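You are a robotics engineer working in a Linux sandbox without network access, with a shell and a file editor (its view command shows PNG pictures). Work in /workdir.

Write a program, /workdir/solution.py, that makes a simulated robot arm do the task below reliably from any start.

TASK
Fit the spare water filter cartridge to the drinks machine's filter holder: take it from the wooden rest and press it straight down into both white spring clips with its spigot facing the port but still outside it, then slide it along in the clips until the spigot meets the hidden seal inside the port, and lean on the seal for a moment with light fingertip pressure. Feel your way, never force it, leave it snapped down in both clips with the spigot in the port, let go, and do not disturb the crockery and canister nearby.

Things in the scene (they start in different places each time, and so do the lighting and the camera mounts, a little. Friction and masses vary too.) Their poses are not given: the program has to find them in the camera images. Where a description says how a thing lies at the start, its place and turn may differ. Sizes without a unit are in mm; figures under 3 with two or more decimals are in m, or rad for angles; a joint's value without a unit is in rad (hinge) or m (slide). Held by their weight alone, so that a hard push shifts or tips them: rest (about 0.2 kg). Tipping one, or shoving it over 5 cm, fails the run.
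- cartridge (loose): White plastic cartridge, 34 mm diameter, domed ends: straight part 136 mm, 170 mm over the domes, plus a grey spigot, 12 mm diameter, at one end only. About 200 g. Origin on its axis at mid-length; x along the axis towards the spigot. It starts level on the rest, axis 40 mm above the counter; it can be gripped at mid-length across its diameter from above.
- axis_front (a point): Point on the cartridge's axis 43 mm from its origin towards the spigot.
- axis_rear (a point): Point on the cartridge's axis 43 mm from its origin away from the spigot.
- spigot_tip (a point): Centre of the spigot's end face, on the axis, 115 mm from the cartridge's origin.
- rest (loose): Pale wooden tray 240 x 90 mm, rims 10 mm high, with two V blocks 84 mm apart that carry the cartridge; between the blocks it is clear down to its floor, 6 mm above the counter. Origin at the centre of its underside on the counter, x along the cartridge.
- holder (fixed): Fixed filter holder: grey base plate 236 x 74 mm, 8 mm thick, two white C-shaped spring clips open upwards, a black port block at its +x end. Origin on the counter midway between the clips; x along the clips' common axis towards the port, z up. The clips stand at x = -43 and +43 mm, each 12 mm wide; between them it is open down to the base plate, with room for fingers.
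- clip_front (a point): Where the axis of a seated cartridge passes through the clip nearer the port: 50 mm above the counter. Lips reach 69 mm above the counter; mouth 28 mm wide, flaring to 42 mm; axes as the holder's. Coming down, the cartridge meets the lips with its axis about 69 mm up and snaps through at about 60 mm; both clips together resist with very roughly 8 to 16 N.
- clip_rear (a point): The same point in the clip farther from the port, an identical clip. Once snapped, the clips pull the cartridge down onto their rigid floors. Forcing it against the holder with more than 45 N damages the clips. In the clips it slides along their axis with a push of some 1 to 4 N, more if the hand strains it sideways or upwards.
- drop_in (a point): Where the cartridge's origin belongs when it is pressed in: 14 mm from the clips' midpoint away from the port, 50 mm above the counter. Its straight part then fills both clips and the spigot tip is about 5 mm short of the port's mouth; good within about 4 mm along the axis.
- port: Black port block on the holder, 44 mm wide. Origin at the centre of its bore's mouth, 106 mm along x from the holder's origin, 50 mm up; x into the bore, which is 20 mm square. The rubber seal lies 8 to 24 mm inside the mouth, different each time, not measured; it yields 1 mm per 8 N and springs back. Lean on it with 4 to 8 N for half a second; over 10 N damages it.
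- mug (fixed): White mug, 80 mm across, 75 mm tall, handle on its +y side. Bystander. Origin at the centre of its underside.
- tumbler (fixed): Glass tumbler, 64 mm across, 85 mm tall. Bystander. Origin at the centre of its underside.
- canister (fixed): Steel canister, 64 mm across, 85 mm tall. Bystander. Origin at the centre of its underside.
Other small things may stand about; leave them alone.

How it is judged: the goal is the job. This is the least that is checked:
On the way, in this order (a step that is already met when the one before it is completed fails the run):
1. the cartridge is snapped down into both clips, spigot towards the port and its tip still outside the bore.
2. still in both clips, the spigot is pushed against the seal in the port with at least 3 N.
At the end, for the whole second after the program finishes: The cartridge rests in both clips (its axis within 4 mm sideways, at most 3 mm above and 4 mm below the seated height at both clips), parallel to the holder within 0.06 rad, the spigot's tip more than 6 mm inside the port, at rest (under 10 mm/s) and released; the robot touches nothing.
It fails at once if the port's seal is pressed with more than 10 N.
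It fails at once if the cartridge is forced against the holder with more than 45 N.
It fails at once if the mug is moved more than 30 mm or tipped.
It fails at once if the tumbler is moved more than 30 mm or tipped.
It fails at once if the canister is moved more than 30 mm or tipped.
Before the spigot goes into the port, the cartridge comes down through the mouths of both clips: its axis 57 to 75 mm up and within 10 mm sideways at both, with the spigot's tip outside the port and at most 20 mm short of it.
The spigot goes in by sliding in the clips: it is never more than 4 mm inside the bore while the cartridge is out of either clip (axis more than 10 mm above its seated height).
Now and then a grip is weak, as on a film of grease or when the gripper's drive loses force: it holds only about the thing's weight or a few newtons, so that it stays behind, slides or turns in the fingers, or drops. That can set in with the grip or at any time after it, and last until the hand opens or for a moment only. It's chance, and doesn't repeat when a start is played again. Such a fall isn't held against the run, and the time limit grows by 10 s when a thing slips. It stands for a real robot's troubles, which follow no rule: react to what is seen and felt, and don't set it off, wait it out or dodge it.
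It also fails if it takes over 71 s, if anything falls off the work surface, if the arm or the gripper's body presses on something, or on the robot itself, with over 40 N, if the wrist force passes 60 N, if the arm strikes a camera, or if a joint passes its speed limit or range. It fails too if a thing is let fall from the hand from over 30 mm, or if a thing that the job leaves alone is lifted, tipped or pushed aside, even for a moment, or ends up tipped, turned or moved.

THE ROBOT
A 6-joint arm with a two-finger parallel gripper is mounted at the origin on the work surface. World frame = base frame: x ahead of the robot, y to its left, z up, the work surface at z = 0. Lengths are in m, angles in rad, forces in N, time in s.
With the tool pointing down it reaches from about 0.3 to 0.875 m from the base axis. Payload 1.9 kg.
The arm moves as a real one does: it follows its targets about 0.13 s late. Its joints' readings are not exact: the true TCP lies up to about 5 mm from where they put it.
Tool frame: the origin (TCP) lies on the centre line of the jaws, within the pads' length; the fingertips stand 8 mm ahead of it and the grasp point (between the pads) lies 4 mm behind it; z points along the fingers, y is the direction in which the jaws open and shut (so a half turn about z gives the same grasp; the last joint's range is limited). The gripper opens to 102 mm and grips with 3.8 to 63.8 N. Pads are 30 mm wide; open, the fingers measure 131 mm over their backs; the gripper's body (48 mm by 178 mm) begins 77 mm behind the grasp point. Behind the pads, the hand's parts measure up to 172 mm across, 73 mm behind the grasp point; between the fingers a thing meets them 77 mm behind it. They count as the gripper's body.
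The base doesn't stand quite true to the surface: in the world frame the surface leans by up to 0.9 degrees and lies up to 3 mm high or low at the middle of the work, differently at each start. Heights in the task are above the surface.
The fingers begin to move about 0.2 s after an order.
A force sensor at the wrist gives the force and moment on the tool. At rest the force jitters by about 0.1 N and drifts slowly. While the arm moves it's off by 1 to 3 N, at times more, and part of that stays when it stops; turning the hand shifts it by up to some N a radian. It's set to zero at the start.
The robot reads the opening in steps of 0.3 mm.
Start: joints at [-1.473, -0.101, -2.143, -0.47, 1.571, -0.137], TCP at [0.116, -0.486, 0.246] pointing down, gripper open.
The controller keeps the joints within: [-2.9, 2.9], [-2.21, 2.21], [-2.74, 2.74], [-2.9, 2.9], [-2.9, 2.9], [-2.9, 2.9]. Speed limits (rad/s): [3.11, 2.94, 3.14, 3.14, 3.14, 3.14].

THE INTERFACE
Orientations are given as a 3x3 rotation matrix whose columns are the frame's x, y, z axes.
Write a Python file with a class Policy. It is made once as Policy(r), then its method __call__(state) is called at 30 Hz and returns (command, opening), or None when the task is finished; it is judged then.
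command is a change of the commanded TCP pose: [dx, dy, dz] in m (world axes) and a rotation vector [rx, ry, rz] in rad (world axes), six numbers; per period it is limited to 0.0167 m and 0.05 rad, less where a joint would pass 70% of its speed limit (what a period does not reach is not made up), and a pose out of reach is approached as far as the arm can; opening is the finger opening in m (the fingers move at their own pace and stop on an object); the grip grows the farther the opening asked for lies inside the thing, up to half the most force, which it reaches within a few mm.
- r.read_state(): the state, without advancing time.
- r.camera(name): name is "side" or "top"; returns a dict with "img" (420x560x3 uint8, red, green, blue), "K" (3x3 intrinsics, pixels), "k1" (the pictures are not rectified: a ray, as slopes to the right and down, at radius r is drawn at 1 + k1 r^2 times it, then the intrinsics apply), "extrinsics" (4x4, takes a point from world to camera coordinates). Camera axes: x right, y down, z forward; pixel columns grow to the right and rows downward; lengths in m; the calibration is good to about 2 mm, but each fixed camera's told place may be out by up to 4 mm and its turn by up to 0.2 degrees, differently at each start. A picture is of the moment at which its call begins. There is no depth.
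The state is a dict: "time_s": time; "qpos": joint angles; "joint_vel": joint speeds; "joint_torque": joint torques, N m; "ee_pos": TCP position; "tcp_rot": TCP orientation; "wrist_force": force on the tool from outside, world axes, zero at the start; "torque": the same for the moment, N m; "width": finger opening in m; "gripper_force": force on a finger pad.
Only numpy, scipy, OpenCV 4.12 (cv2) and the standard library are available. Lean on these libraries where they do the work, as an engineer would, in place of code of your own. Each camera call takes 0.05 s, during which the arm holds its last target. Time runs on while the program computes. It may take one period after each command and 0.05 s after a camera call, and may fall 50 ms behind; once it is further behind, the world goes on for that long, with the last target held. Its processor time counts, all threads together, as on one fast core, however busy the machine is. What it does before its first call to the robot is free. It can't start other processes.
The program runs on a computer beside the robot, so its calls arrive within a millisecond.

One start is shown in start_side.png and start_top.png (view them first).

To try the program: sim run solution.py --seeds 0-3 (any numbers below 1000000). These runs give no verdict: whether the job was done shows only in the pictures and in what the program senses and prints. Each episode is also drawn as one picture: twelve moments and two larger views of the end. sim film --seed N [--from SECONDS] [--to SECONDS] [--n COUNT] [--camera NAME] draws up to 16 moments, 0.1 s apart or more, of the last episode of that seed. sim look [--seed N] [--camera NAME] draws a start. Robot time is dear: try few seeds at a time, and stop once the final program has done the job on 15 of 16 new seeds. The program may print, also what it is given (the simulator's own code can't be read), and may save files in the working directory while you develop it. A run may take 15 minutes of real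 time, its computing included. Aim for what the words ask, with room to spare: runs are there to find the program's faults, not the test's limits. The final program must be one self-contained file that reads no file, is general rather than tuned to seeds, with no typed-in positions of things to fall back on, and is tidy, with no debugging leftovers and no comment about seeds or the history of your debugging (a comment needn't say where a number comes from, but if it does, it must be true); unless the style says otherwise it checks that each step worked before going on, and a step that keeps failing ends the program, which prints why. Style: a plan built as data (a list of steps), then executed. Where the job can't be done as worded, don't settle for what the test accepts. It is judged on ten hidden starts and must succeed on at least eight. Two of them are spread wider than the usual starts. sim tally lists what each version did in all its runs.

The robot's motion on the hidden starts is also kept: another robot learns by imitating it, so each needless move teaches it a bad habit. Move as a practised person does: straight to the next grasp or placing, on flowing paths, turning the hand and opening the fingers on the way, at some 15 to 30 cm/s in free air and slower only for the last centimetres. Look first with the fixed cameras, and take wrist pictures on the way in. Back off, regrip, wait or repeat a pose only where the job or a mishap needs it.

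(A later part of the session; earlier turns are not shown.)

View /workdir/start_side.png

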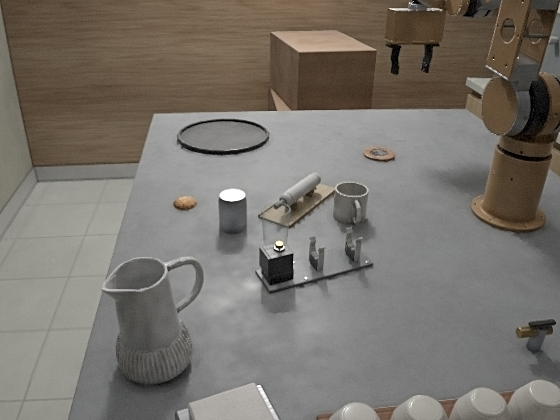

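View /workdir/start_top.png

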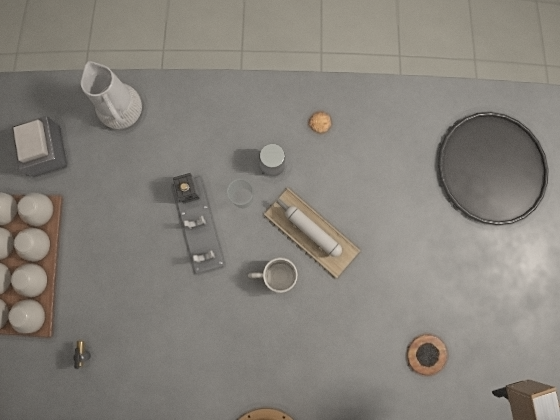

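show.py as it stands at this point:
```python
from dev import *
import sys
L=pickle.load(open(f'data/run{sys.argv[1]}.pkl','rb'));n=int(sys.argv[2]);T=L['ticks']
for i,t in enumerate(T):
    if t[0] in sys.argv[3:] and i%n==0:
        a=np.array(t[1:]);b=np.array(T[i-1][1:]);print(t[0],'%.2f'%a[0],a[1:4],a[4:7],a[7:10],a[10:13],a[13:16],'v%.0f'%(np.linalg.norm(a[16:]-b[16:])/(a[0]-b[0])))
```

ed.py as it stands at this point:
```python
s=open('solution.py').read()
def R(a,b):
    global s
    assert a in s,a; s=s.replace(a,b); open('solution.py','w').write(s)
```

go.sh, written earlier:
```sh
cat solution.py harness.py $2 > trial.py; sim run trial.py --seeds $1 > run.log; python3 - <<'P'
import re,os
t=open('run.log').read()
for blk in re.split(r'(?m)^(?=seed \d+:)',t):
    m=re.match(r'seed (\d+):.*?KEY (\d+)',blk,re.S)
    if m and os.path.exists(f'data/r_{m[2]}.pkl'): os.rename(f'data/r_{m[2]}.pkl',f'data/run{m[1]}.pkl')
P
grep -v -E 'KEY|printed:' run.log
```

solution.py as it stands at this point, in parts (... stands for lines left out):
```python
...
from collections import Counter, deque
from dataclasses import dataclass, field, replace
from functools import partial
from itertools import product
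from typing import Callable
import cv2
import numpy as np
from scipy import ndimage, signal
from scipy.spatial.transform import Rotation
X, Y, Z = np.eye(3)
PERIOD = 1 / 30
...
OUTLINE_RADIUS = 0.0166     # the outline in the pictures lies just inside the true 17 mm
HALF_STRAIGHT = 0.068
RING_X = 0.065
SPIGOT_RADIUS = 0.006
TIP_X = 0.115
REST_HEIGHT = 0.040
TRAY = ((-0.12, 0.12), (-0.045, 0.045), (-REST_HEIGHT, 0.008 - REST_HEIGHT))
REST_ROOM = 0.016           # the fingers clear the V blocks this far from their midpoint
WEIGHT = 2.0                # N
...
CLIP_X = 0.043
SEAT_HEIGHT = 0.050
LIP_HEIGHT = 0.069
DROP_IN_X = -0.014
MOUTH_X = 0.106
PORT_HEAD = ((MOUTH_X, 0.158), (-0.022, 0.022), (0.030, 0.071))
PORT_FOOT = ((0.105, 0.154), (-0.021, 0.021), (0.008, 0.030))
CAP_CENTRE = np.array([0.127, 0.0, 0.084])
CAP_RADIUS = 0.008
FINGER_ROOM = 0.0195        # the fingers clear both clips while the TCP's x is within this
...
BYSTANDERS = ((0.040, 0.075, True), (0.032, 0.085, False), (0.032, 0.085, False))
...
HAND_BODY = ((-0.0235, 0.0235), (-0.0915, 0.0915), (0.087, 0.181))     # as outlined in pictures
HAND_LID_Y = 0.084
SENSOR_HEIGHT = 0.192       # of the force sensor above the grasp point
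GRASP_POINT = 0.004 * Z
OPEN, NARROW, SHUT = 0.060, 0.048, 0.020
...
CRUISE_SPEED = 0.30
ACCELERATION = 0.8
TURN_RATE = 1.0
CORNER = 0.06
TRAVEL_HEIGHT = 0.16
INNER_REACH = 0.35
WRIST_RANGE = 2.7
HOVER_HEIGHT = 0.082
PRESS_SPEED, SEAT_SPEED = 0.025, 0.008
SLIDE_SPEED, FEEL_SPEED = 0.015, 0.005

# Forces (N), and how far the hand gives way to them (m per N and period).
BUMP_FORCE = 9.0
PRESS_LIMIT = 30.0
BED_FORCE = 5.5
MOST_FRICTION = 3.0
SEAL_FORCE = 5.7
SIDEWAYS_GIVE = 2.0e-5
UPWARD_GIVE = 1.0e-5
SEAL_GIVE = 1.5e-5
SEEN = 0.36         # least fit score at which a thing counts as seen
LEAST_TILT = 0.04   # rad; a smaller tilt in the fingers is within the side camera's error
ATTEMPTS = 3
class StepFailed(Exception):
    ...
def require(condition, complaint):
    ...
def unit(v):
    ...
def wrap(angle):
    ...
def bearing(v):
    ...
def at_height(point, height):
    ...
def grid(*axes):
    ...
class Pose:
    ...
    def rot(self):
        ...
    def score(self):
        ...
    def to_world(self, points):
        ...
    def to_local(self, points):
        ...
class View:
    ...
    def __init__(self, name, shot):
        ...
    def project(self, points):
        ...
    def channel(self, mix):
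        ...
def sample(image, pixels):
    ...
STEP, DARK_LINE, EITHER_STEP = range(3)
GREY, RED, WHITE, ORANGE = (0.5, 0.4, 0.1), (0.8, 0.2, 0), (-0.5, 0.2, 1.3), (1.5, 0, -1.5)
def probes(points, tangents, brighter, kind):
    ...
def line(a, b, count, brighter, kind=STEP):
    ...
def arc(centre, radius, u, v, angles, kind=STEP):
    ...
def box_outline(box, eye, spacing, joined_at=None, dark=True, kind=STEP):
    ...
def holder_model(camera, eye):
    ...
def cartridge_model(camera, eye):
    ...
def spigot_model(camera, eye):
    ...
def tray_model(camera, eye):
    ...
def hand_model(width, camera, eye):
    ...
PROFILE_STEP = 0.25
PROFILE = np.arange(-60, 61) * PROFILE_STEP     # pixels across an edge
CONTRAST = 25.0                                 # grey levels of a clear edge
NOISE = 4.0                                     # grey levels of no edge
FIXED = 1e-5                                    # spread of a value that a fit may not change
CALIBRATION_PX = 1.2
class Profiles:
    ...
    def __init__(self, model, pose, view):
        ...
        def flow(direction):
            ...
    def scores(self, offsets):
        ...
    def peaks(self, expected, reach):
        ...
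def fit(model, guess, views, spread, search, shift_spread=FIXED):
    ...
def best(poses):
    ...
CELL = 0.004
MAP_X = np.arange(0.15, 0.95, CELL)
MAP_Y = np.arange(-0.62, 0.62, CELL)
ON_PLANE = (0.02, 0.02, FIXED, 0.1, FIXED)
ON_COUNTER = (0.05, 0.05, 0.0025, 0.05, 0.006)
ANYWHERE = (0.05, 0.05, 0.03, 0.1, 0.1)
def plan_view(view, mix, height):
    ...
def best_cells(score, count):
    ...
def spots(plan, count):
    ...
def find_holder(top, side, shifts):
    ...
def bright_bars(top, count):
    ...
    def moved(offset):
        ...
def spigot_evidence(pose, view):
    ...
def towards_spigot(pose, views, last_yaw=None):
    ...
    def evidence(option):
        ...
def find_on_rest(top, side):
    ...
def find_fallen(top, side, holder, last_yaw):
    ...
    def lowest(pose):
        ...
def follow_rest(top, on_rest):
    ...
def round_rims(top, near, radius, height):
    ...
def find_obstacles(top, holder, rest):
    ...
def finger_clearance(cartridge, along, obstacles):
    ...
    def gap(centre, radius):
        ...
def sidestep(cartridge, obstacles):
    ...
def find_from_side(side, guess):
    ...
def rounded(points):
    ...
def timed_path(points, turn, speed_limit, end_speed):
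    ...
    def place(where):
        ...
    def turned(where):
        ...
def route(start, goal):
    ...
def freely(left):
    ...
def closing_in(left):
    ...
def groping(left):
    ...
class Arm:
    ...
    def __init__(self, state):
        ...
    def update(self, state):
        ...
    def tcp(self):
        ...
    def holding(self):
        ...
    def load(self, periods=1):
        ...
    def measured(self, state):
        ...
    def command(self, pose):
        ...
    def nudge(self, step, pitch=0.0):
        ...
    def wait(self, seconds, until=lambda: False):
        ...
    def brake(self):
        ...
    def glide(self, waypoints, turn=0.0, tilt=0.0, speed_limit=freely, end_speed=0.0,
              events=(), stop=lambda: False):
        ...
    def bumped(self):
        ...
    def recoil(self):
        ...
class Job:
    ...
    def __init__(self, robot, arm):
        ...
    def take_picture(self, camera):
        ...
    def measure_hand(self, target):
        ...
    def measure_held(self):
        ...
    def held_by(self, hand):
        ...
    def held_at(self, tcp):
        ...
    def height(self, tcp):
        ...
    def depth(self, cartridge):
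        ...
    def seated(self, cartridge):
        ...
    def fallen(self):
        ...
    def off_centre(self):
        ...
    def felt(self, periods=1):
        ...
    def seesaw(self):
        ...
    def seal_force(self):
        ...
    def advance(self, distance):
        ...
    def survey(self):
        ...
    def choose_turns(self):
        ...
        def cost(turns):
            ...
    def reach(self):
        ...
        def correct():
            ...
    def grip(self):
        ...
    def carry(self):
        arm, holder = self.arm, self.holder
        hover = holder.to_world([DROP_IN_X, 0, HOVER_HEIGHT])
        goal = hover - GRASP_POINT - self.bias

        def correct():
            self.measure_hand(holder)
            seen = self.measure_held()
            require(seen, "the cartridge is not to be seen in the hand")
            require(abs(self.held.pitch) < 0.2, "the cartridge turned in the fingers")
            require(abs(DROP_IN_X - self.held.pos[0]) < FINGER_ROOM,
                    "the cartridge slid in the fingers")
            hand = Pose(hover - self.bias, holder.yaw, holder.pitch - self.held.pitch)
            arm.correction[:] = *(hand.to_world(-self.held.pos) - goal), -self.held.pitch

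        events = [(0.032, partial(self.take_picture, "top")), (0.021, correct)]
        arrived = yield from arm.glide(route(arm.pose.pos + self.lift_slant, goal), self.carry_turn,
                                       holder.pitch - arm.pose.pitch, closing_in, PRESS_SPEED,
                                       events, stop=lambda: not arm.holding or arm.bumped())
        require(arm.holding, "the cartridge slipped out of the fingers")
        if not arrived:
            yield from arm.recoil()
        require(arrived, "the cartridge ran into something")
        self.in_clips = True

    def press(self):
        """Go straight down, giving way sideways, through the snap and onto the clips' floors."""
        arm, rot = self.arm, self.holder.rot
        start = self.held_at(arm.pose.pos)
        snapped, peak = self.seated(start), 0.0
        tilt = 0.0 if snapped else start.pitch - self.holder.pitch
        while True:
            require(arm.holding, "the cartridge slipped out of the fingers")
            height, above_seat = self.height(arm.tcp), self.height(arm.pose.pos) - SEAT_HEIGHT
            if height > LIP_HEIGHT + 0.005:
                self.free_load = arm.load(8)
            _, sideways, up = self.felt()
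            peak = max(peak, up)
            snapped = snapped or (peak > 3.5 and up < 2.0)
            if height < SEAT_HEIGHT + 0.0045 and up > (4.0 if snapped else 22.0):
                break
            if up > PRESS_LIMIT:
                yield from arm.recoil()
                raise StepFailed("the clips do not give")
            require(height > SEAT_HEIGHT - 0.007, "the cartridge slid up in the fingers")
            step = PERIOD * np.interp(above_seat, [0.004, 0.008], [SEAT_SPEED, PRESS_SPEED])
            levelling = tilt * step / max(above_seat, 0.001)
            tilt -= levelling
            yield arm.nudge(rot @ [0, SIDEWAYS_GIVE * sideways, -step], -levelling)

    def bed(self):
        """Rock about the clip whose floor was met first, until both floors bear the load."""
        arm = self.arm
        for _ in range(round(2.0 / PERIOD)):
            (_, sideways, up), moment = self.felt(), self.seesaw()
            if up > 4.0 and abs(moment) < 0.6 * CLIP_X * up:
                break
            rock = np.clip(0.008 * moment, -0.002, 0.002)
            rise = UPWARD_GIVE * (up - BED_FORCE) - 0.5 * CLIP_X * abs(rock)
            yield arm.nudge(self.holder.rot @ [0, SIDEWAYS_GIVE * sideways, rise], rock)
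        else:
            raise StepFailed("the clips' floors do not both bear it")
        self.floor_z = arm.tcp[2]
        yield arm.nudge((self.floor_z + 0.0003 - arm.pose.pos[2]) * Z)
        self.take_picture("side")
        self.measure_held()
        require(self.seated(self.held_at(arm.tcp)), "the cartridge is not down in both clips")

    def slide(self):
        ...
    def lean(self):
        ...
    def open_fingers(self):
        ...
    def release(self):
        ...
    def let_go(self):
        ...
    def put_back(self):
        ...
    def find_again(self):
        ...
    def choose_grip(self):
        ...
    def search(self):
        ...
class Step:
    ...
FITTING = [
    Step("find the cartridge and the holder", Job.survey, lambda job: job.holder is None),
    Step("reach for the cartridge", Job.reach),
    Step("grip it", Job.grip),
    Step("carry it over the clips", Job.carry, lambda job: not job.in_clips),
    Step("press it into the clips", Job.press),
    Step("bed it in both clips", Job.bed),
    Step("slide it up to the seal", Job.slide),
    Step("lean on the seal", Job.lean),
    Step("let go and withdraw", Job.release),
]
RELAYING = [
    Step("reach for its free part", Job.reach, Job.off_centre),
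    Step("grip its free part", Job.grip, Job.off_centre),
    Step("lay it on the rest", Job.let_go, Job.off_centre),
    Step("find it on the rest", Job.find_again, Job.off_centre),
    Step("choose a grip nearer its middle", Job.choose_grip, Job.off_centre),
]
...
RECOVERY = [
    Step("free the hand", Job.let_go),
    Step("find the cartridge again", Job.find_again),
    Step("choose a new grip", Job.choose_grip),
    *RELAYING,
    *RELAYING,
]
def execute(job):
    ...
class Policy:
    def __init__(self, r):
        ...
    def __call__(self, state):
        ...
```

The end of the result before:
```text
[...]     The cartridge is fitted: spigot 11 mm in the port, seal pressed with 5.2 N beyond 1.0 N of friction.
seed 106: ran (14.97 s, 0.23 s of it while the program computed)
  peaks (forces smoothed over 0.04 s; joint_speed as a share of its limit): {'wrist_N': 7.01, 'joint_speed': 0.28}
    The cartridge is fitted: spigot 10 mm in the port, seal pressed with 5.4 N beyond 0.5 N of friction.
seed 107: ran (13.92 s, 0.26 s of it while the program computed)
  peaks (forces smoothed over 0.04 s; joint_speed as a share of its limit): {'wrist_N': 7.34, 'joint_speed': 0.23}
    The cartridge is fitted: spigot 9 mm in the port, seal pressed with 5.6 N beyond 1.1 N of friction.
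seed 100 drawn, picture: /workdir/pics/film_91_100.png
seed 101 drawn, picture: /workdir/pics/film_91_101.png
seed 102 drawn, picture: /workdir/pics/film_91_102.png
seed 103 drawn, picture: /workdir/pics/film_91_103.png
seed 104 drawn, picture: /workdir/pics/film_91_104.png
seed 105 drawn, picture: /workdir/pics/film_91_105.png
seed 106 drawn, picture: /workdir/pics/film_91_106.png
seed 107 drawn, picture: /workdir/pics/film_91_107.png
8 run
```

```bash
cd /workdir; sim run solution.py --seeds 108-115 | grep -v -E 'printed:|drawn'; sim tally | tail -4; python3 - <<'E'
import cv2,glob,numpy as np
ims=[]
for s in range(100,116):
    im=cv2.imread(sorted(glob.glob(f'pics/film_*_{s}.png'))[-1])[800:1070,780:1080]
    im=cv2.resize(im,None,fx=1.6,fy=1.6,interpolation=cv2.INTER_CUBIC);cv2.putText(im,str(s),(5,20),0,.7,(0,255,255),2);ims.append(im)
cv2.imwrite('pics/ends.png',np.vstack([np.hstack(ims[i:i+4]) for i in range(0,16,4)]))
E
```

View /workdir/pics/ends.png

```text
seed 108: ran (14.73 s, 0.23 s of it while the program computed)
  peaks (forces smoothed over 0.04 s; joint_speed as a share of its limit): {'wrist_N': 6.9, 'joint_speed': 0.38}
    The cartridge is fitted: spigot 10 mm in the port, seal pressed with 5.3 N beyond 0.5 N of friction.
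seed 109: ran (15.6 s, 0.27 s of it while the program computed)
  peaks (forces smoothed over 0.04 s; joint_speed as a share of its limit): {'wrist_N': 7.54, 'joint_speed': 0.26}
    The cartridge is fitted: spigot 11 mm in the port, seal pressed with 5.3 N beyond 0.4 N of friction.
seed 110: ran (16.91 s, 0.24 s of it while the program computed)
  peaks (forces smoothed over 0.04 s; joint_speed as a share of its limit): {'wrist_N': 9.42, 'joint_speed': 0.28}
    The cartridge is fitted: spigot 18 mm in the port, seal pressed with 6.0 N beyond 0.8 N of friction.
seed 111: ran (17.96 s, 0.26 s of it while the program computed)
  peaks (forces smoothed over 0.04 s; joint_speed as a share of its limit): {'wrist_N': 31.69, 'joint_speed': 0.37}
    Could not slide it up to the seal: the spigot is stuck short of the seal.
    The cartridge is fitted: spigot 13 mm in the port, seal pressed with 5.1 N beyond 0.6 N of friction.
seed 112: ran (16.65 s, 0.28 s of it while the program computed)
  peaks (forces smoothed over 0.04 s; joint_speed as a share of its limit): {'wrist_N': 7.57, 'joint_speed': 0.24}
    The cartridge is fitted: spigot 21 mm in the port, seal pressed with 5.2 N beyond 0.6 N of friction.
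seed 113: ran (14.14 s, 0.28 s of it while the program computed)
  peaks (forces smoothed over 0.04 s; joint_speed as a share of its limit): {'wrist_N': 6.13, 'joint_speed': 0.23}
    The cartridge is fitted: spigot 10 mm in the port, seal pressed with 5.1 N beyond 0.8 N of friction.
seed 114: ran (15.27 s, 0.27 s of it while the program computed)
  peaks (forces smoothed over 0.04 s; joint_speed as a share of its limit): {'wrist_N': 6.95, 'joint_speed': 0.27}
    The cartridge is fitted: spigot 10 mm in the port, seal pressed with 4.9 N beyond 1.0 N of friction.
seed 115: ran (16.18 s, 0.28 s of it while the program computed)
  peaks (forces smoothed over 0.04 s; joint_speed as a share of its limit): {'wrist_N': 7.69, 'joint_speed': 0.28}
    The cartridge is fitted: spigot 10 mm in the port, seal pressed with 5.1 N beyond 0.8 N of friction.
8 run
version 11, trial.py: 4 runs, on seeds 19-22; peak wrist force 13 N, highest fall 117 mm, largest shift of a thing to be left alone 17 mm
version 12, trial.py: 4 runs, on seeds 15,19,21-22; peak wrist force 13 N, highest fall 116 mm, largest shift of a thing to be left alone 50 mm
version 13, trial.py: 2 runs, on seeds 21,23; peak wrist force 10 N, highest fall 98 mm, largest shift of a thing to be left alone 17 mm
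version 14, solution.py as it stands: 16 runs, on seeds 100-115; peak wrist force 32 N, highest fall 0 mm, largest shift of a thing to be left alone 3 mm
```

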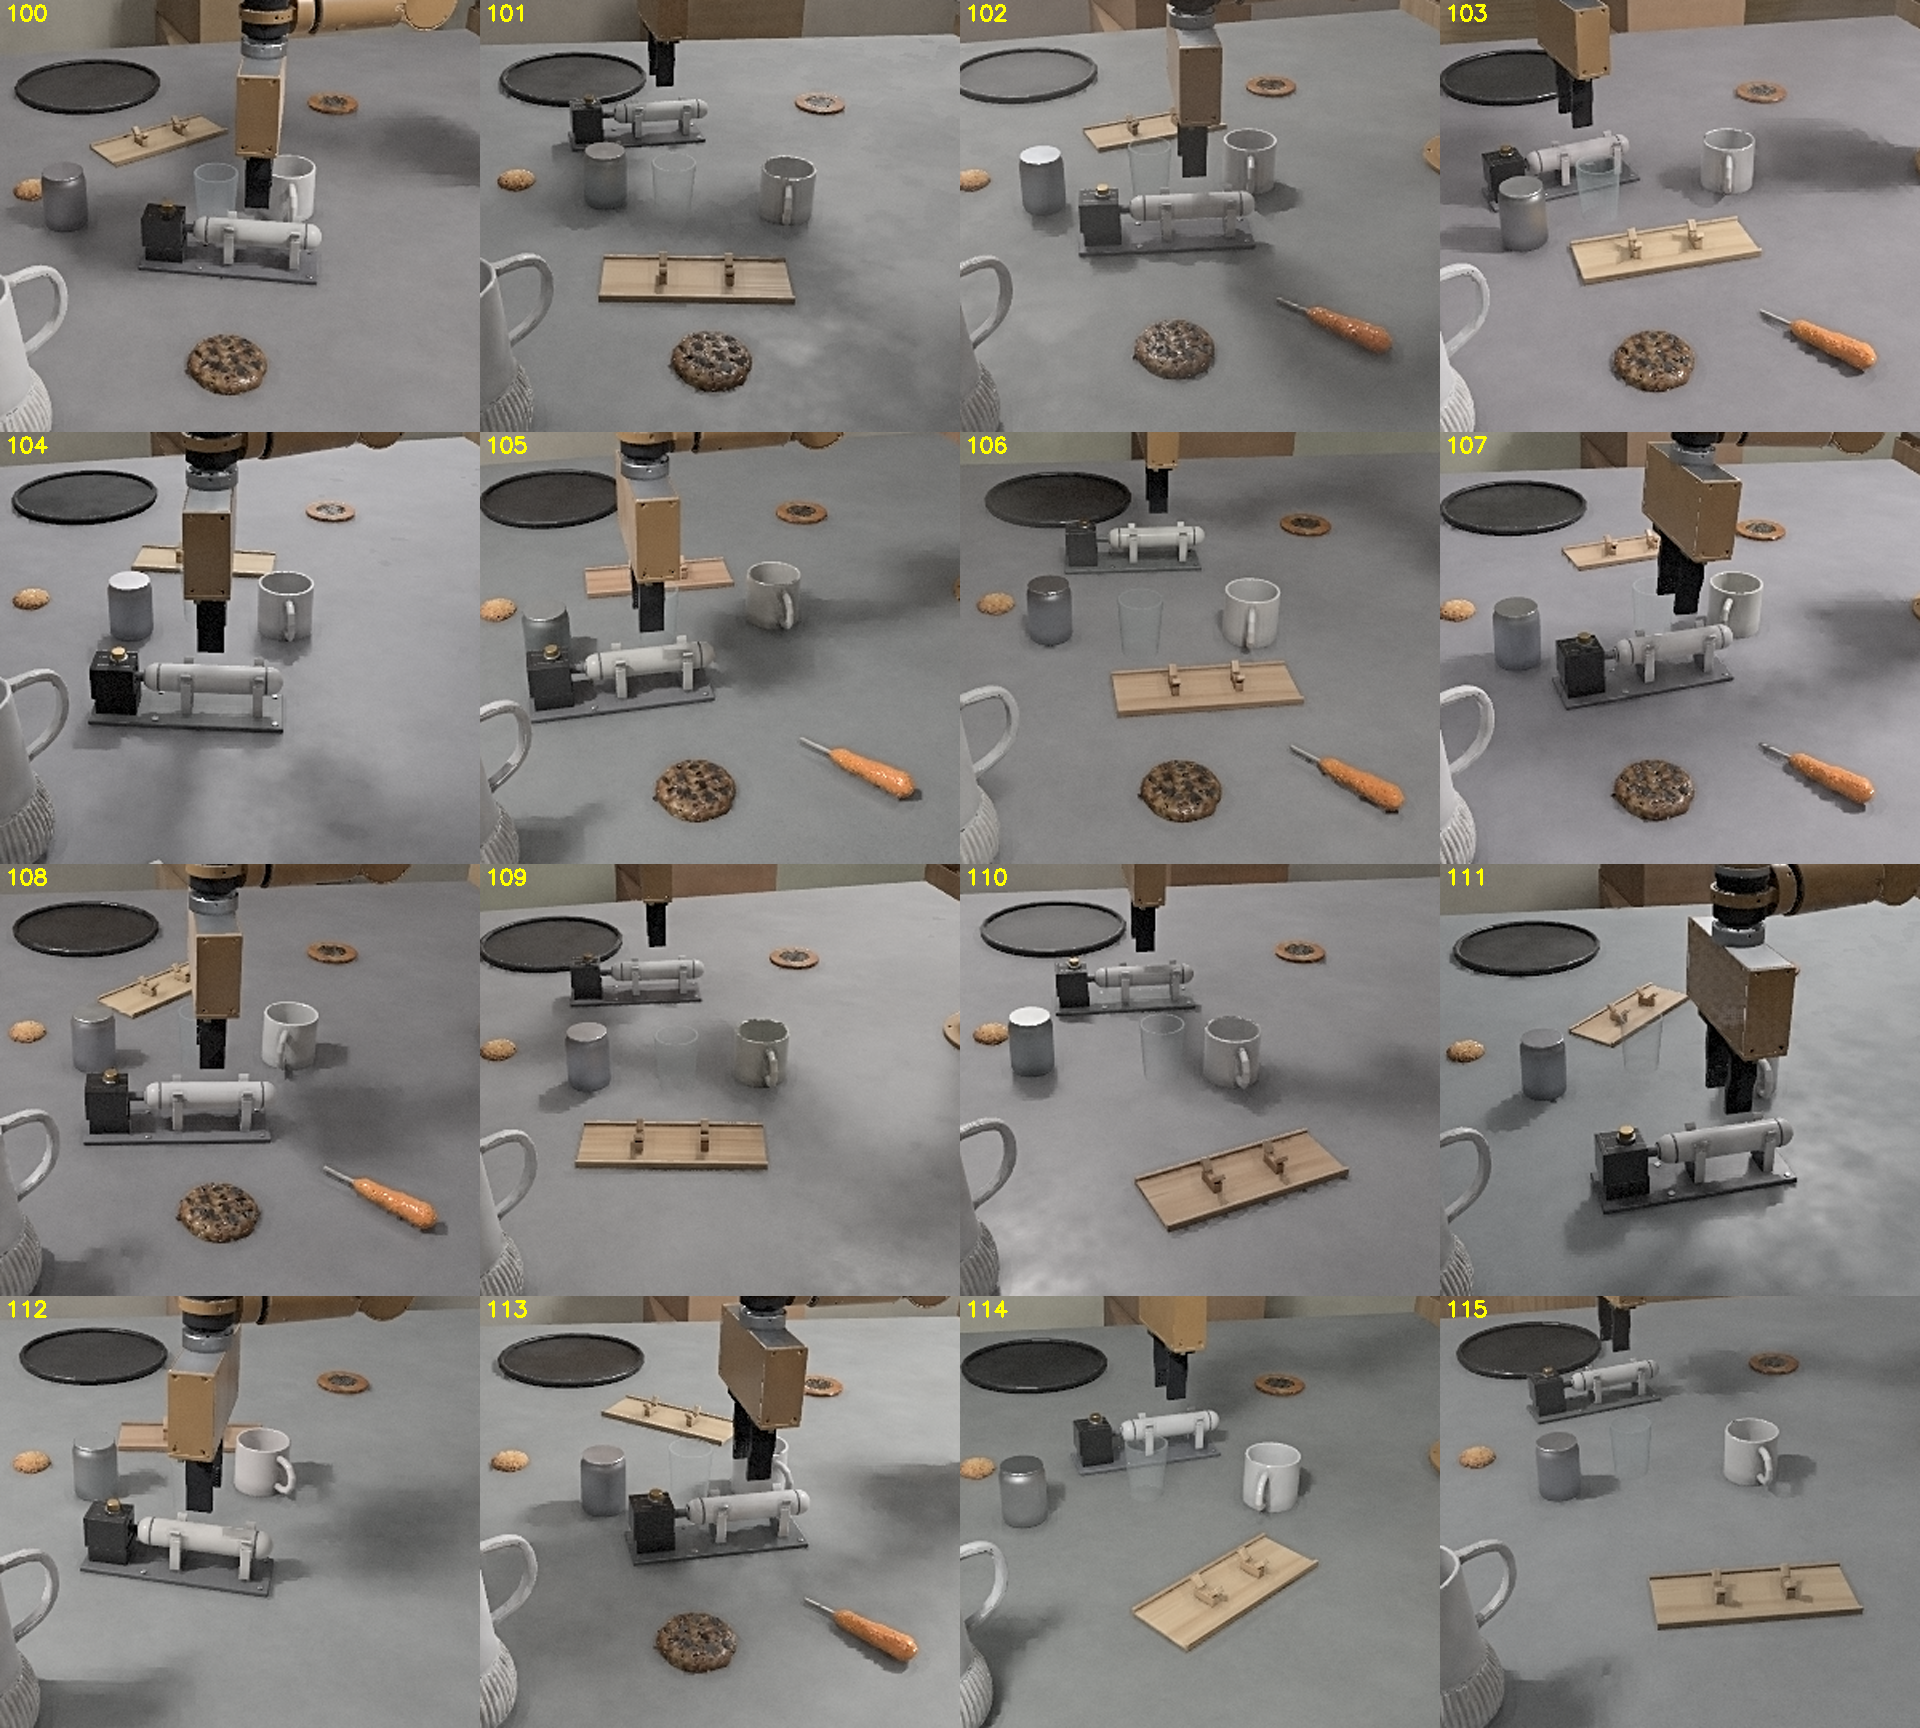

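```bash
cd /workdir; cp solution.py v14.py; bash go.sh 111; python3 show.py 111 2 bed slide | head -32; for s in 15 20; do python3 show.py $s 2 bed; echo; done
```

```text
seed 111: ran (15.87 s, 0.24 s of it while the program computed)
  peaks (forces smoothed over 0.04 s; joint_speed as a share of its limit): {'wrist_N': 6.94, 'joint_speed': 0.37}
     hand reach [ 1.5 -6.6 -3.6] [29.7 86.1]
     hand carry [-0.8 -2.4 -1.4] [49.  64.8]
     cart carry 6.9s [-21.6   4.4 112.1] d [-4.2 -0.  -1.9] pitch 0.8 q 0.66 depth -12.6
     cart bed 9.4s [-13.5  -0.4  49.2] d [ 0.3 -0.  -0.1] pitch -0.2 q 0.62 depth -4.5
     cart release 14.5s [ 4.3 -0.6 49.5] d [-0.4  0.  -0.6] pitch -0.2 q 0.70 depth 13.3
    The cartridge is fitted: spigot 13 mm in the port, seal pressed with 5.2 N beyond 1.0 N of friction.
     SUM snap 8.8 lat 2.7 | fric 1.0 seal max 5.2 total max 6.3 depth 13.8 z 50.0 y -0.6
seed 111 drawn, picture: /workdir/pics/film_100_111.png
1 run
bed 9.34 [-14.09  -0.47  49.4 ] [ 0.16 -0.17 -0.3 ] [-2.37 -0.2   6.03] [-0.08  0.28 -0.05] [ 3.   33.38 31.9 ] v6
slide 9.46 [-13.28  -0.39  49.28] [-0.34 -0.08 -0.43] [-0.54 -0.11  2.92] [-0.03 -0.04 -0.05] [ 3.   33.38 31.9 ] v3
slide 9.53 [-13.36  -0.43  49.41] [-1.43 -0.12 -0.37] [1.08 0.03 1.13] [ 0.02 -0.34 -0.05] [ 3.   33.38 31.9 ] v2
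slide 9.59 [-13.23  -0.4   49.45] [-2.3  -0.09 -0.4 ] [-1.53  0.13  2.14] [-0.02  0.16 -0.05] [ 3.   33.38 31.9 ] v3
slide 9.66 [-12.6   -0.41  49.66] [-2.66 -0.1  -0.22] [-1.04  0.02 -0.48] [-0.01  0.12 -0.05] [ 3.   33.38 31.9 ] v12
slide 9.72 [-11.71  -0.46  49.84] [-2.78 -0.15 -0.06] [-0.96  0.35 -1.35] [ 0.02  0.13 -0.07] [ 3.   33.38 31.9 ] v14
slide 9.79 [-10.67  -0.49  49.91] [-2.73 -0.19  0.  ] [-0.81  0.26 -1.56] [ 0.02  0.12 -0.06] [ 3.   33.38 31.9 ] v16
slide 9.86 [-9.58 -0.5  49.91] [-2.57 -0.21  0.  ] [-0.67  0.17 -1.37] [ 0.04  0.13 -0.07] [ 3.   33.38 31.9 ] v16
slide 9.93 [-8.51 -0.5  49.9 ] [-2.25 -0.22 -0.01] [-0.72  0.25 -1.27] [ 0.04  0.12 -0.07] [ 0.81 33.38 31.9 ] v16
slide 9.99 [-7.53 -0.5  49.9 ] [-1.84 -0.22 -0.01] [-0.87  0.4  -1.67] [ 0.01  0.12 -0.06] [ 0.77 33.38 31.9 ] v14
slide 10.06 [-6.7  -0.5  49.91] [-1.47 -0.23 -0.01] [-0.89  0.3  -1.56] [ 0.02  0.12 -0.05] [ 0.72 33.38 31.9 ] v12
slide 10.12 [-6.05 -0.5  49.92] [-1.18 -0.23  0.01] [-1.14  0.07 -1.48] [ 0.02  0.12 -0.06] [ 0.72 33.38 31.9 ] v9
slide 10.19 [-5.53 -0.49 49.95] [-1.   -0.22  0.03] [-1.16 -0.08 -1.24] [-0.    0.13 -0.08] [ 0.72 33.38 31.9 ] v7
slide 10.26 [-5.13 -0.48 49.97] [-0.93 -0.22  0.05] [-1.02  0.22 -1.61] [-0.01  0.14 -0.06] [ 0.73 33.38 31.9 ] v6
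slide 10.32 [-4.77 -0.47 49.99] [-0.9  -0.22  0.08] [-1.38  0.11 -1.57] [-0.03  0.14 -0.08] [ 0.87 33.38 31.9 ] v5
slide 10.39 [-4.41 -0.47 50.01] [-0.88 -0.21  0.11] [-1.24 -0.   -1.64] [-0.04  0.15 -0.07] [ 0.88 33.38 31.9 ] v5
slide 10.46 [-4.06 -0.47 50.02] [-0.86 -0.21  0.13] [-1.41 -0.08 -1.73] [-0.05  0.16 -0.07] [ 0.94 33.38 31.9 ] v5
slide 10.53 [-3.71 -0.46 50.02] [-0.84 -0.2   0.14] [-1.2   0.05 -1.67] [-0.07  0.16 -0.07] [ 0.99 33.38 31.9 ] v5
slide 10.59 [-3.36 -0.46 50.02] [-0.82 -0.2   0.15] [-1.14 -0.1  -1.55] [-0.06  0.16 -0.08] [ 1.01 33.38 31.9 ] v5
slide 10.66 [-3.01 -0.45 50.02] [-0.81 -0.19  0.16] [-1.03 -0.18 -2.04] [-0.07  0.15 -0.07] [ 1.06 33.38 31.9 ] v5
slide 10.72 [-2.67 -0.45 50.01] [-0.8  -0.19  0.16] [-1.08 -0.04 -1.76] [-0.06  0.15 -0.08] [ 1.14 33.38 31.9 ] v5
slide 10.79 [-2.33 -0.45 50.01] [-0.79 -0.19  0.16] [-1.05 -0.03 -1.74] [-0.08  0.15 -0.06] [ 1.15 33.38 31.9 ] v5
slide 10.86 [-1.99 -0.45 50.  ] [-0.79 -0.19  0.17] [-0.7   0.   -1.55] [-0.09  0.17 -0.07] [ 1.14 33.38 31.9 ] v5
slide 10.93 [-1.65 -0.45 50.  ] [-0.79 -0.18  0.17] [-1.06 -0.06 -1.54] [-0.07  0.16 -0.08] [ 1.14 33.38 31.9 ] v5
slide 10.99 [-1.32 -0.45 49.99] [-0.79 -0.18  0.16] [-1.13  0.01 -1.94] [-0.07  0.14 -0.06] [ 1.14 33.38 31.9 ] v5
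slide 11.06 [-0.98 -0.45 49.98] [-0.78 -0.18  0.17] [-0.85 -0.15 -1.66] [-0.08  0.15 -0.08] [ 1.07 33.38 31.9 ] v5
slide 11.12 [-0.65 -0.45 49.98] [-0.78 -0.18  0.16] [-1.05 -0.21 -1.58] [-0.06  0.16 -0.07] [ 1.06 33.38 31.9 ] v5
slide 11.19 [-0.32 -0.45 49.97] [-0.78 -0.18  0.16] [-0.92 -0.25 -1.38] [-0.06  0.16 -0.06] [ 1.06 33.38 31.9 ] v5
slide 11.26 [ 0.02 -0.45 49.97] [-0.78 -0.17  0.16] [-0.78 -0.13 -1.6 ] [-0.07  0.15 -0.09] [ 1.05 33.38 31.9 ] v5
slide 11.32 [ 0.35 -0.45 49.96] [-0.78 -0.17  0.16] [-0.94 -0.06 -1.73] [-0.07  0.16 -0.07] [ 1.05 33.38 31.9 ] v5
slide 11.39 [ 0.69 -0.46 49.96] [-0.78 -0.18  0.16] [-1.23  0.12 -1.64] [-0.07  0.15 -0.06] [ 1.05 33.38 31.9 ] v5
slide 11.46 [ 1.02 -0.46 49.96] [-0.78 -0.17  0.16] [-0.9  -0.22 -1.35] [-0.06  0.14 -0.06] [ 1.03 33.38 31.9 ] v5
bed 24.01 [-13.73  -0.04  48.84] [ 0.31 -0.49  1.8 ] [-2.87 -1.32  6.1 ] [-0.3   0.72 -0.05] [ 3.  33.7 31.9] v7
bed 24.07 [-13.39   0.11  48.72] [ 0.63 -0.26  1.72] [-3.81 -1.99  8.84] [-0.42  1.05 -0.03] [ 3.   33.7  31.89] v5
bed 24.14 [-13.1    0.24  48.73] [ 0.9  -0.04  1.75] [-3.35 -2.83  9.6 ] [-0.61  0.92 -0.03] [ 3.  33.7 31.9] v3
bed 24.21 [-12.91   0.42  48.69] [1.07 0.32 1.65] [-4.63 -4.67 13.4 ] [-0.94  1.12 -0.05] [ 3.  33.7 31.9] v4
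bed 24.27 [-12.84   0.51  48.68] [ 1.14  0.5  -0.3 ] [-5.49 -4.87 13.81] [-1.04  1.16 -0.06] [ 3.  33.7 31.9] v1

bed 12.12 [-13.99   0.96  50.29] [-0.15 -0.1   1.28] [-3.61 -0.37  7.46] [-0.04  0.89 -0.15] [ 3.   33.7  31.64] v7
bed 12.18 [-13.47   0.78  50.24] [ 0.35 -0.29  1.24] [-4.99  0.49 11.52] [ 0.16  1.12 -0.15] [ 3.   33.7  31.64] v8
bed 12.25 [-13.     0.65  50.27] [ 0.8  -0.44  1.25] [-3.73  0.1   8.94] [ 0.04  0.96 -0.16] [ 3.   33.7  31.64] v7
bed 12.32 [-12.72   0.61  50.21] [ 1.06 -0.53  1.11] [-5.69  1.15 14.71] [ 0.29  1.27 -0.15] [ 3.   33.7  31.64] v5
```

```bash
cd /workdir; cat > f3.py <<'E'
def fault(st,out):
    j=CUR['job']
    if CUR['step']=='press' and not CUR.get('on'):
        CUR['on']=1;j.held=replace(j.held,pos=j.held.pos+.006*Z);print('  INJECT 6 mm')
    return out
E
bash go.sh 111 f3.py | grep -v -E 'hand|cart '; python3 - <<'E'
from ed import R
R('''            height, above_seat = self.height(arm.tcp), self.height(arm.pose.pos) - SEAT_HEIGHT
            if height > LIP_HEIGHT + 0.005:
                self.free_load = arm.load(8)
            _, sideways, up = self.felt()
            peak = max(peak, up)
''','''            _, sideways, up = self.felt()
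            above_lips = self.height(arm.tcp) - LIP_HEIGHT
            if above_lips > 0.005 and up < 1.5:
                self.free_load = arm.load(8)
            elif above_lips > 0.001 and up > 3.5:
                # The lips are met early, so it hangs lower in the fingers than was thought.
                self.held = replace(self.held, pos=self.held.pos - (above_lips - 0.001) * Z)
            height, above_seat = self.height(arm.tcp), self.height(arm.pose.pos) - SEAT_HEIGHT
            peak = max(peak, up)
''')
R('''        self.in_clips = True
''','''        self.in_clips, self.free_load = True, arm.load(4)
''')
R('if up > 4.0 and abs(moment)','if 4.0 < up < 16.0 and abs(moment)')
R('PRESS_LIMIT = 30.0','PRESS_LIMIT = 25.0');R('else 22.0','else 20.0')
E
bash go.sh 111 f3.py | grep -v hand
```

```text
seed 111: ran (17.36 s, 0.21 s of it while the program computed)
  peaks (forces smoothed over 0.04 s; joint_speed as a share of its limit): {'wrist_N': 32.64, 'joint_speed': 0.37}
      INJECT 6 mm
    Could not press it into the clips: the clips do not give.
    The cartridge is fitted: spigot 13 mm in the port, seal pressed with 5.0 N beyond 1.0 N of friction.
     SUM snap 33.1 lat 3.5 | fric 1.0 seal max 5.1 total max 6.1 depth 14.0 z 50.1 y -0.7
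seed 111 drawn, picture: /workdir/pics/film_101_111.png
1 run
seed 111: ran (15.7 s, 0.27 s of it while the program computed)
  peaks (forces smoothed over 0.04 s; joint_speed as a share of its limit): {'wrist_N': 6.86, 'joint_speed': 0.37}
     cart carry 7.0s [-21.6   4.2 112.1] d [-3.8 -0.  -1.9] pitch 0.8 q 0.65 depth -12.6
      INJECT 6 mm
     cart bed 9.2s [-13.6  -0.4  49.2] d [ 0.3 -0.  -2.6] pitch -0.3 q 0.63 depth -4.6
     cart release 14.3s [ 4.3 -0.5 49.5] d [-0.4  0.  -0.6] pitch -0.1 q 0.71 depth 13.3
    The cartridge is fitted: spigot 13 mm in the port, seal pressed with 5.0 N beyond 1.1 N of friction.
     SUM snap 9.0 lat 2.4 | fric 1.1 seal max 5.2 total max 6.3 depth 13.8 z 50.0 y -0.5
seed 111 drawn, picture: /workdir/pics/film_102_111.png
1 run
```

```bash
cd /workdir; sim run solution.py --seeds 200-215 | grep -v -E 'printed:|drawn' | sed 's/peaks (.*limit): //'; sim tally; grep -n -i -E 'seed|debug|pickle|open\(' solution.py; python3 - <<'E'
import cv2,glob,numpy as np
ims=[]
for s in range(200,216):
    im=cv2.imread(sorted(glob.glob(f'pics/film_*_{s}.png'))[-1])[800:1040,780:1080]
    im=cv2.resize(im,None,fx=1.5,fy=1.5,interpolation=cv2.INTER_CUBIC);cv2.putText(im,str(s),(5,20),0,.7,(0,255,255),2);ims.append(im)
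cv2.imwrite('pics/ends.png',np.vstack([np.hstack(ims[i:i+4]) for i in range(0,16,4)]))
E
```

View /workdir/pics/ends.png

```text
seed 200: ran (20.2 s, 0.27 s of it while the program computed)
  {'wrist_N': 12.84, 'joint_speed': 0.29}
    Could not slide it up to the seal: the cartridge slides in the fingers.
    The cartridge is fitted: spigot 22 mm in the port, seal pressed with 5.1 N beyond 0.6 N of friction.
seed 201: ran (13.86 s, 0.29 s of it while the program computed)
  {'wrist_N': 6.65, 'joint_speed': 0.27}
    The cartridge is fitted: spigot 8 mm in the port, seal pressed with 5.2 N beyond 0.7 N of friction.
seed 202: ran (14.98 s, 0.28 s of it while the program computed)
  {'wrist_N': 7.45, 'joint_speed': 0.37}
    The cartridge is fitted: spigot 13 mm in the port, seal pressed with 5.2 N beyond 1.1 N of friction.
seed 203: ran (16.62 s, 0.28 s of it while the program computed)
  {'wrist_N': 6.18, 'joint_speed': 0.41}
    The cartridge is fitted: spigot 22 mm in the port, seal pressed with 5.1 N beyond 0.5 N of friction.
seed 204: ran (14.5 s, 0.23 s of it while the program computed)
  {'wrist_N': 7.94, 'joint_speed': 0.25}
    The cartridge is fitted: spigot 11 mm in the port, seal pressed with 5.1 N beyond 0.9 N of friction.
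seed 205: ran (16.5 s, 0.27 s of it while the program computed)
  {'wrist_N': 7.71, 'joint_speed': 0.28}
    The cartridge is fitted: spigot 21 mm in the port, seal pressed with 5.1 N beyond 0.9 N of friction.
seed 206: ran (14.69 s, 0.26 s of it while the program computed)
  {'wrist_N': 7.12, 'joint_speed': 0.34}
    The cartridge is fitted: spigot 9 mm in the port, seal pressed with 5.1 N beyond 1.1 N of friction.
seed 207: ran (15.16 s, 0.26 s of it while the program computed)
  {'wrist_N': 6.15, 'joint_speed': 0.28}
    The cartridge is fitted: spigot 16 mm in the port, seal pressed with 5.1 N beyond 1.0 N of friction.
seed 208: ran (15.7 s, 0.27 s of it while the program computed)
  {'wrist_N': 6.92, 'joint_speed': 0.41}
    The cartridge is fitted: spigot 12 mm in the port, seal pressed with 5.0 N beyond 1.0 N of friction.
seed 209: ran (15.64 s, 0.24 s of it while the program computed)
  {'wrist_N': 6.5, 'joint_speed': 0.28}
    The cartridge is fitted: spigot 13 mm in the port, seal pressed with 5.1 N beyond 0.6 N of friction.
seed 210: ran (17.6 s, 0.27 s of it while the program computed)
  {'wrist_N': 10.47, 'joint_speed': 0.31}
    The cartridge is fitted: spigot 21 mm in the port, seal pressed with 6.0 N beyond 0.3 N of friction.
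seed 211: ran (15.82 s, 0.26 s of it while the program computed)
  {'wrist_N': 6.3, 'joint_speed': 0.26}
    The cartridge is fitted: spigot 19 mm in the port, seal pressed with 5.1 N beyond 0.9 N of friction.
seed 212: ran (16.94 s, 0.24 s of it while the program computed)
  {'wrist_N': 9.37, 'joint_speed': 0.28}
    The cartridge is fitted: spigot 17 mm in the port, seal pressed with 5.3 N beyond 0.5 N of friction.
seed 213: ran (16.23 s, 0.23 s of it while the program computed)
  {'wrist_N': 27.7, 'joint_speed': 0.27}
    The cartridge is fitted: spigot 13 mm in the port, seal pressed with 5.3 N beyond 0.6 N of friction.
seed 214: ran (15.49 s, 0.26 s of it while the program computed)
  {'wrist_N': 6.01, 'joint_speed': 0.3}
    The cartridge is fitted: spigot 18 mm in the port, seal pressed with 5.3 N beyond 0.5 N of friction.
seed 215: ran (15.77 s, 0.28 s of it while the program computed)
  {'wrist_N': 6.07, 'joint_speed': 0.27}
    The cartridge is fitted: spigot 17 mm in the port, seal pressed with 5.3 N beyond 0.6 N of friction.
16 run
versions 1-6: 62 runs
version 7, trial.py: 4 runs, on seeds 15,17-19; peak wrist force 60 N, highest fall 58 mm, largest shift of a thing to be left alone 4 mm
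version 8, trial.py: 1 runs, on seeds 19; peak wrist force 4 N, highest fall 46 mm, largest shift of a thing to be left alone 2 mm
version 9, trial.py: 2 runs, on seeds 15,19; peak wrist force 60 N, highest fall 56 mm, largest shift of a thing to be left alone 1 mm
version 10, trial.py: 4 runs, on seeds 24,29,39,41; peak wrist force 10 N, highest fall 0 mm, largest shift of a thing to be left alone 2 mm
version 11, trial.py: 4 runs, on seeds 19-22; peak wrist force 13 N, highest fall 117 mm, largest shift of a thing to be left alone 17 mm
version 12, trial.py: 4 runs, on seeds 15,19,21-22; peak wrist force 13 N, highest fall 116 mm, largest shift of a thing to be left alone 50 mm
version 13, trial.py: 2 runs, on seeds 21,23; peak wrist force 10 N, highest fall 98 mm, largest shift of a thing to be left alone 17 mm
version 14, solution.py: 16 runs, on seeds 100-115; peak wrist force 32 N, highest fall 0 mm, largest shift of a thing to be left alone 3 mm
version 15, trial.py: 1 runs, on seeds 111; peak wrist force 7 N, highest fall 0 mm, largest shift of a thing to be left alone 2 mm
version 16, trial.py: 1 runs, on seeds 111; peak wrist force 33 N, highest fall 0 mm, largest shift of a thing to be left alone 2 mm
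version 17, trial.py: 1 runs, on seeds 111; peak wrist force 7 N, highest fall 0 mm, largest shift of a thing to be left alone 2 mm
version 18, solution.py as it stands: 16 runs, on seeds 200-215; peak wrist force 28 N, highest fall 0 mm, largest shift of a thing to be left alone 2 mm
```

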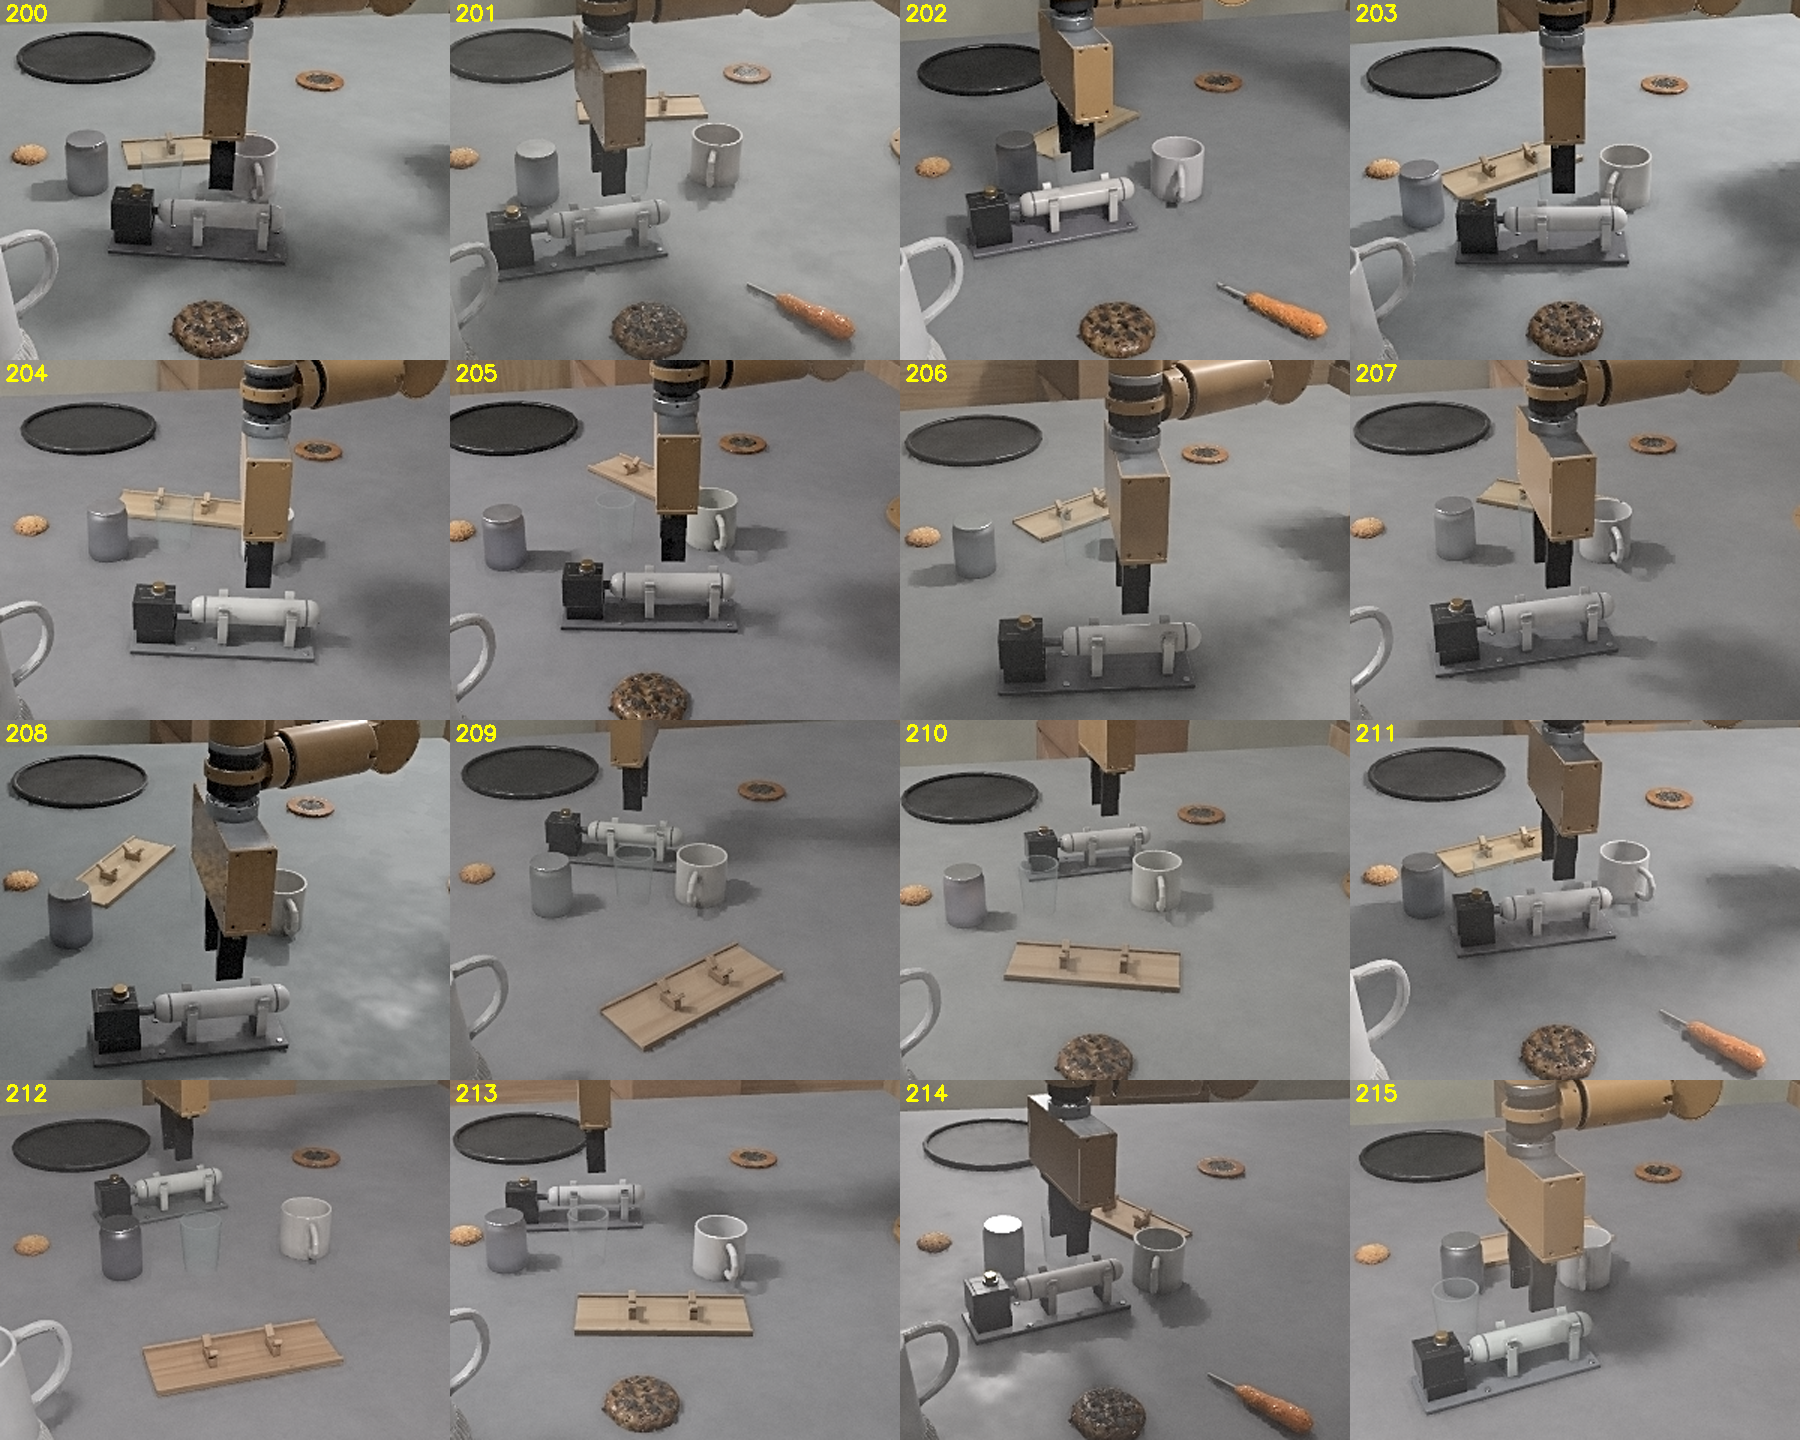

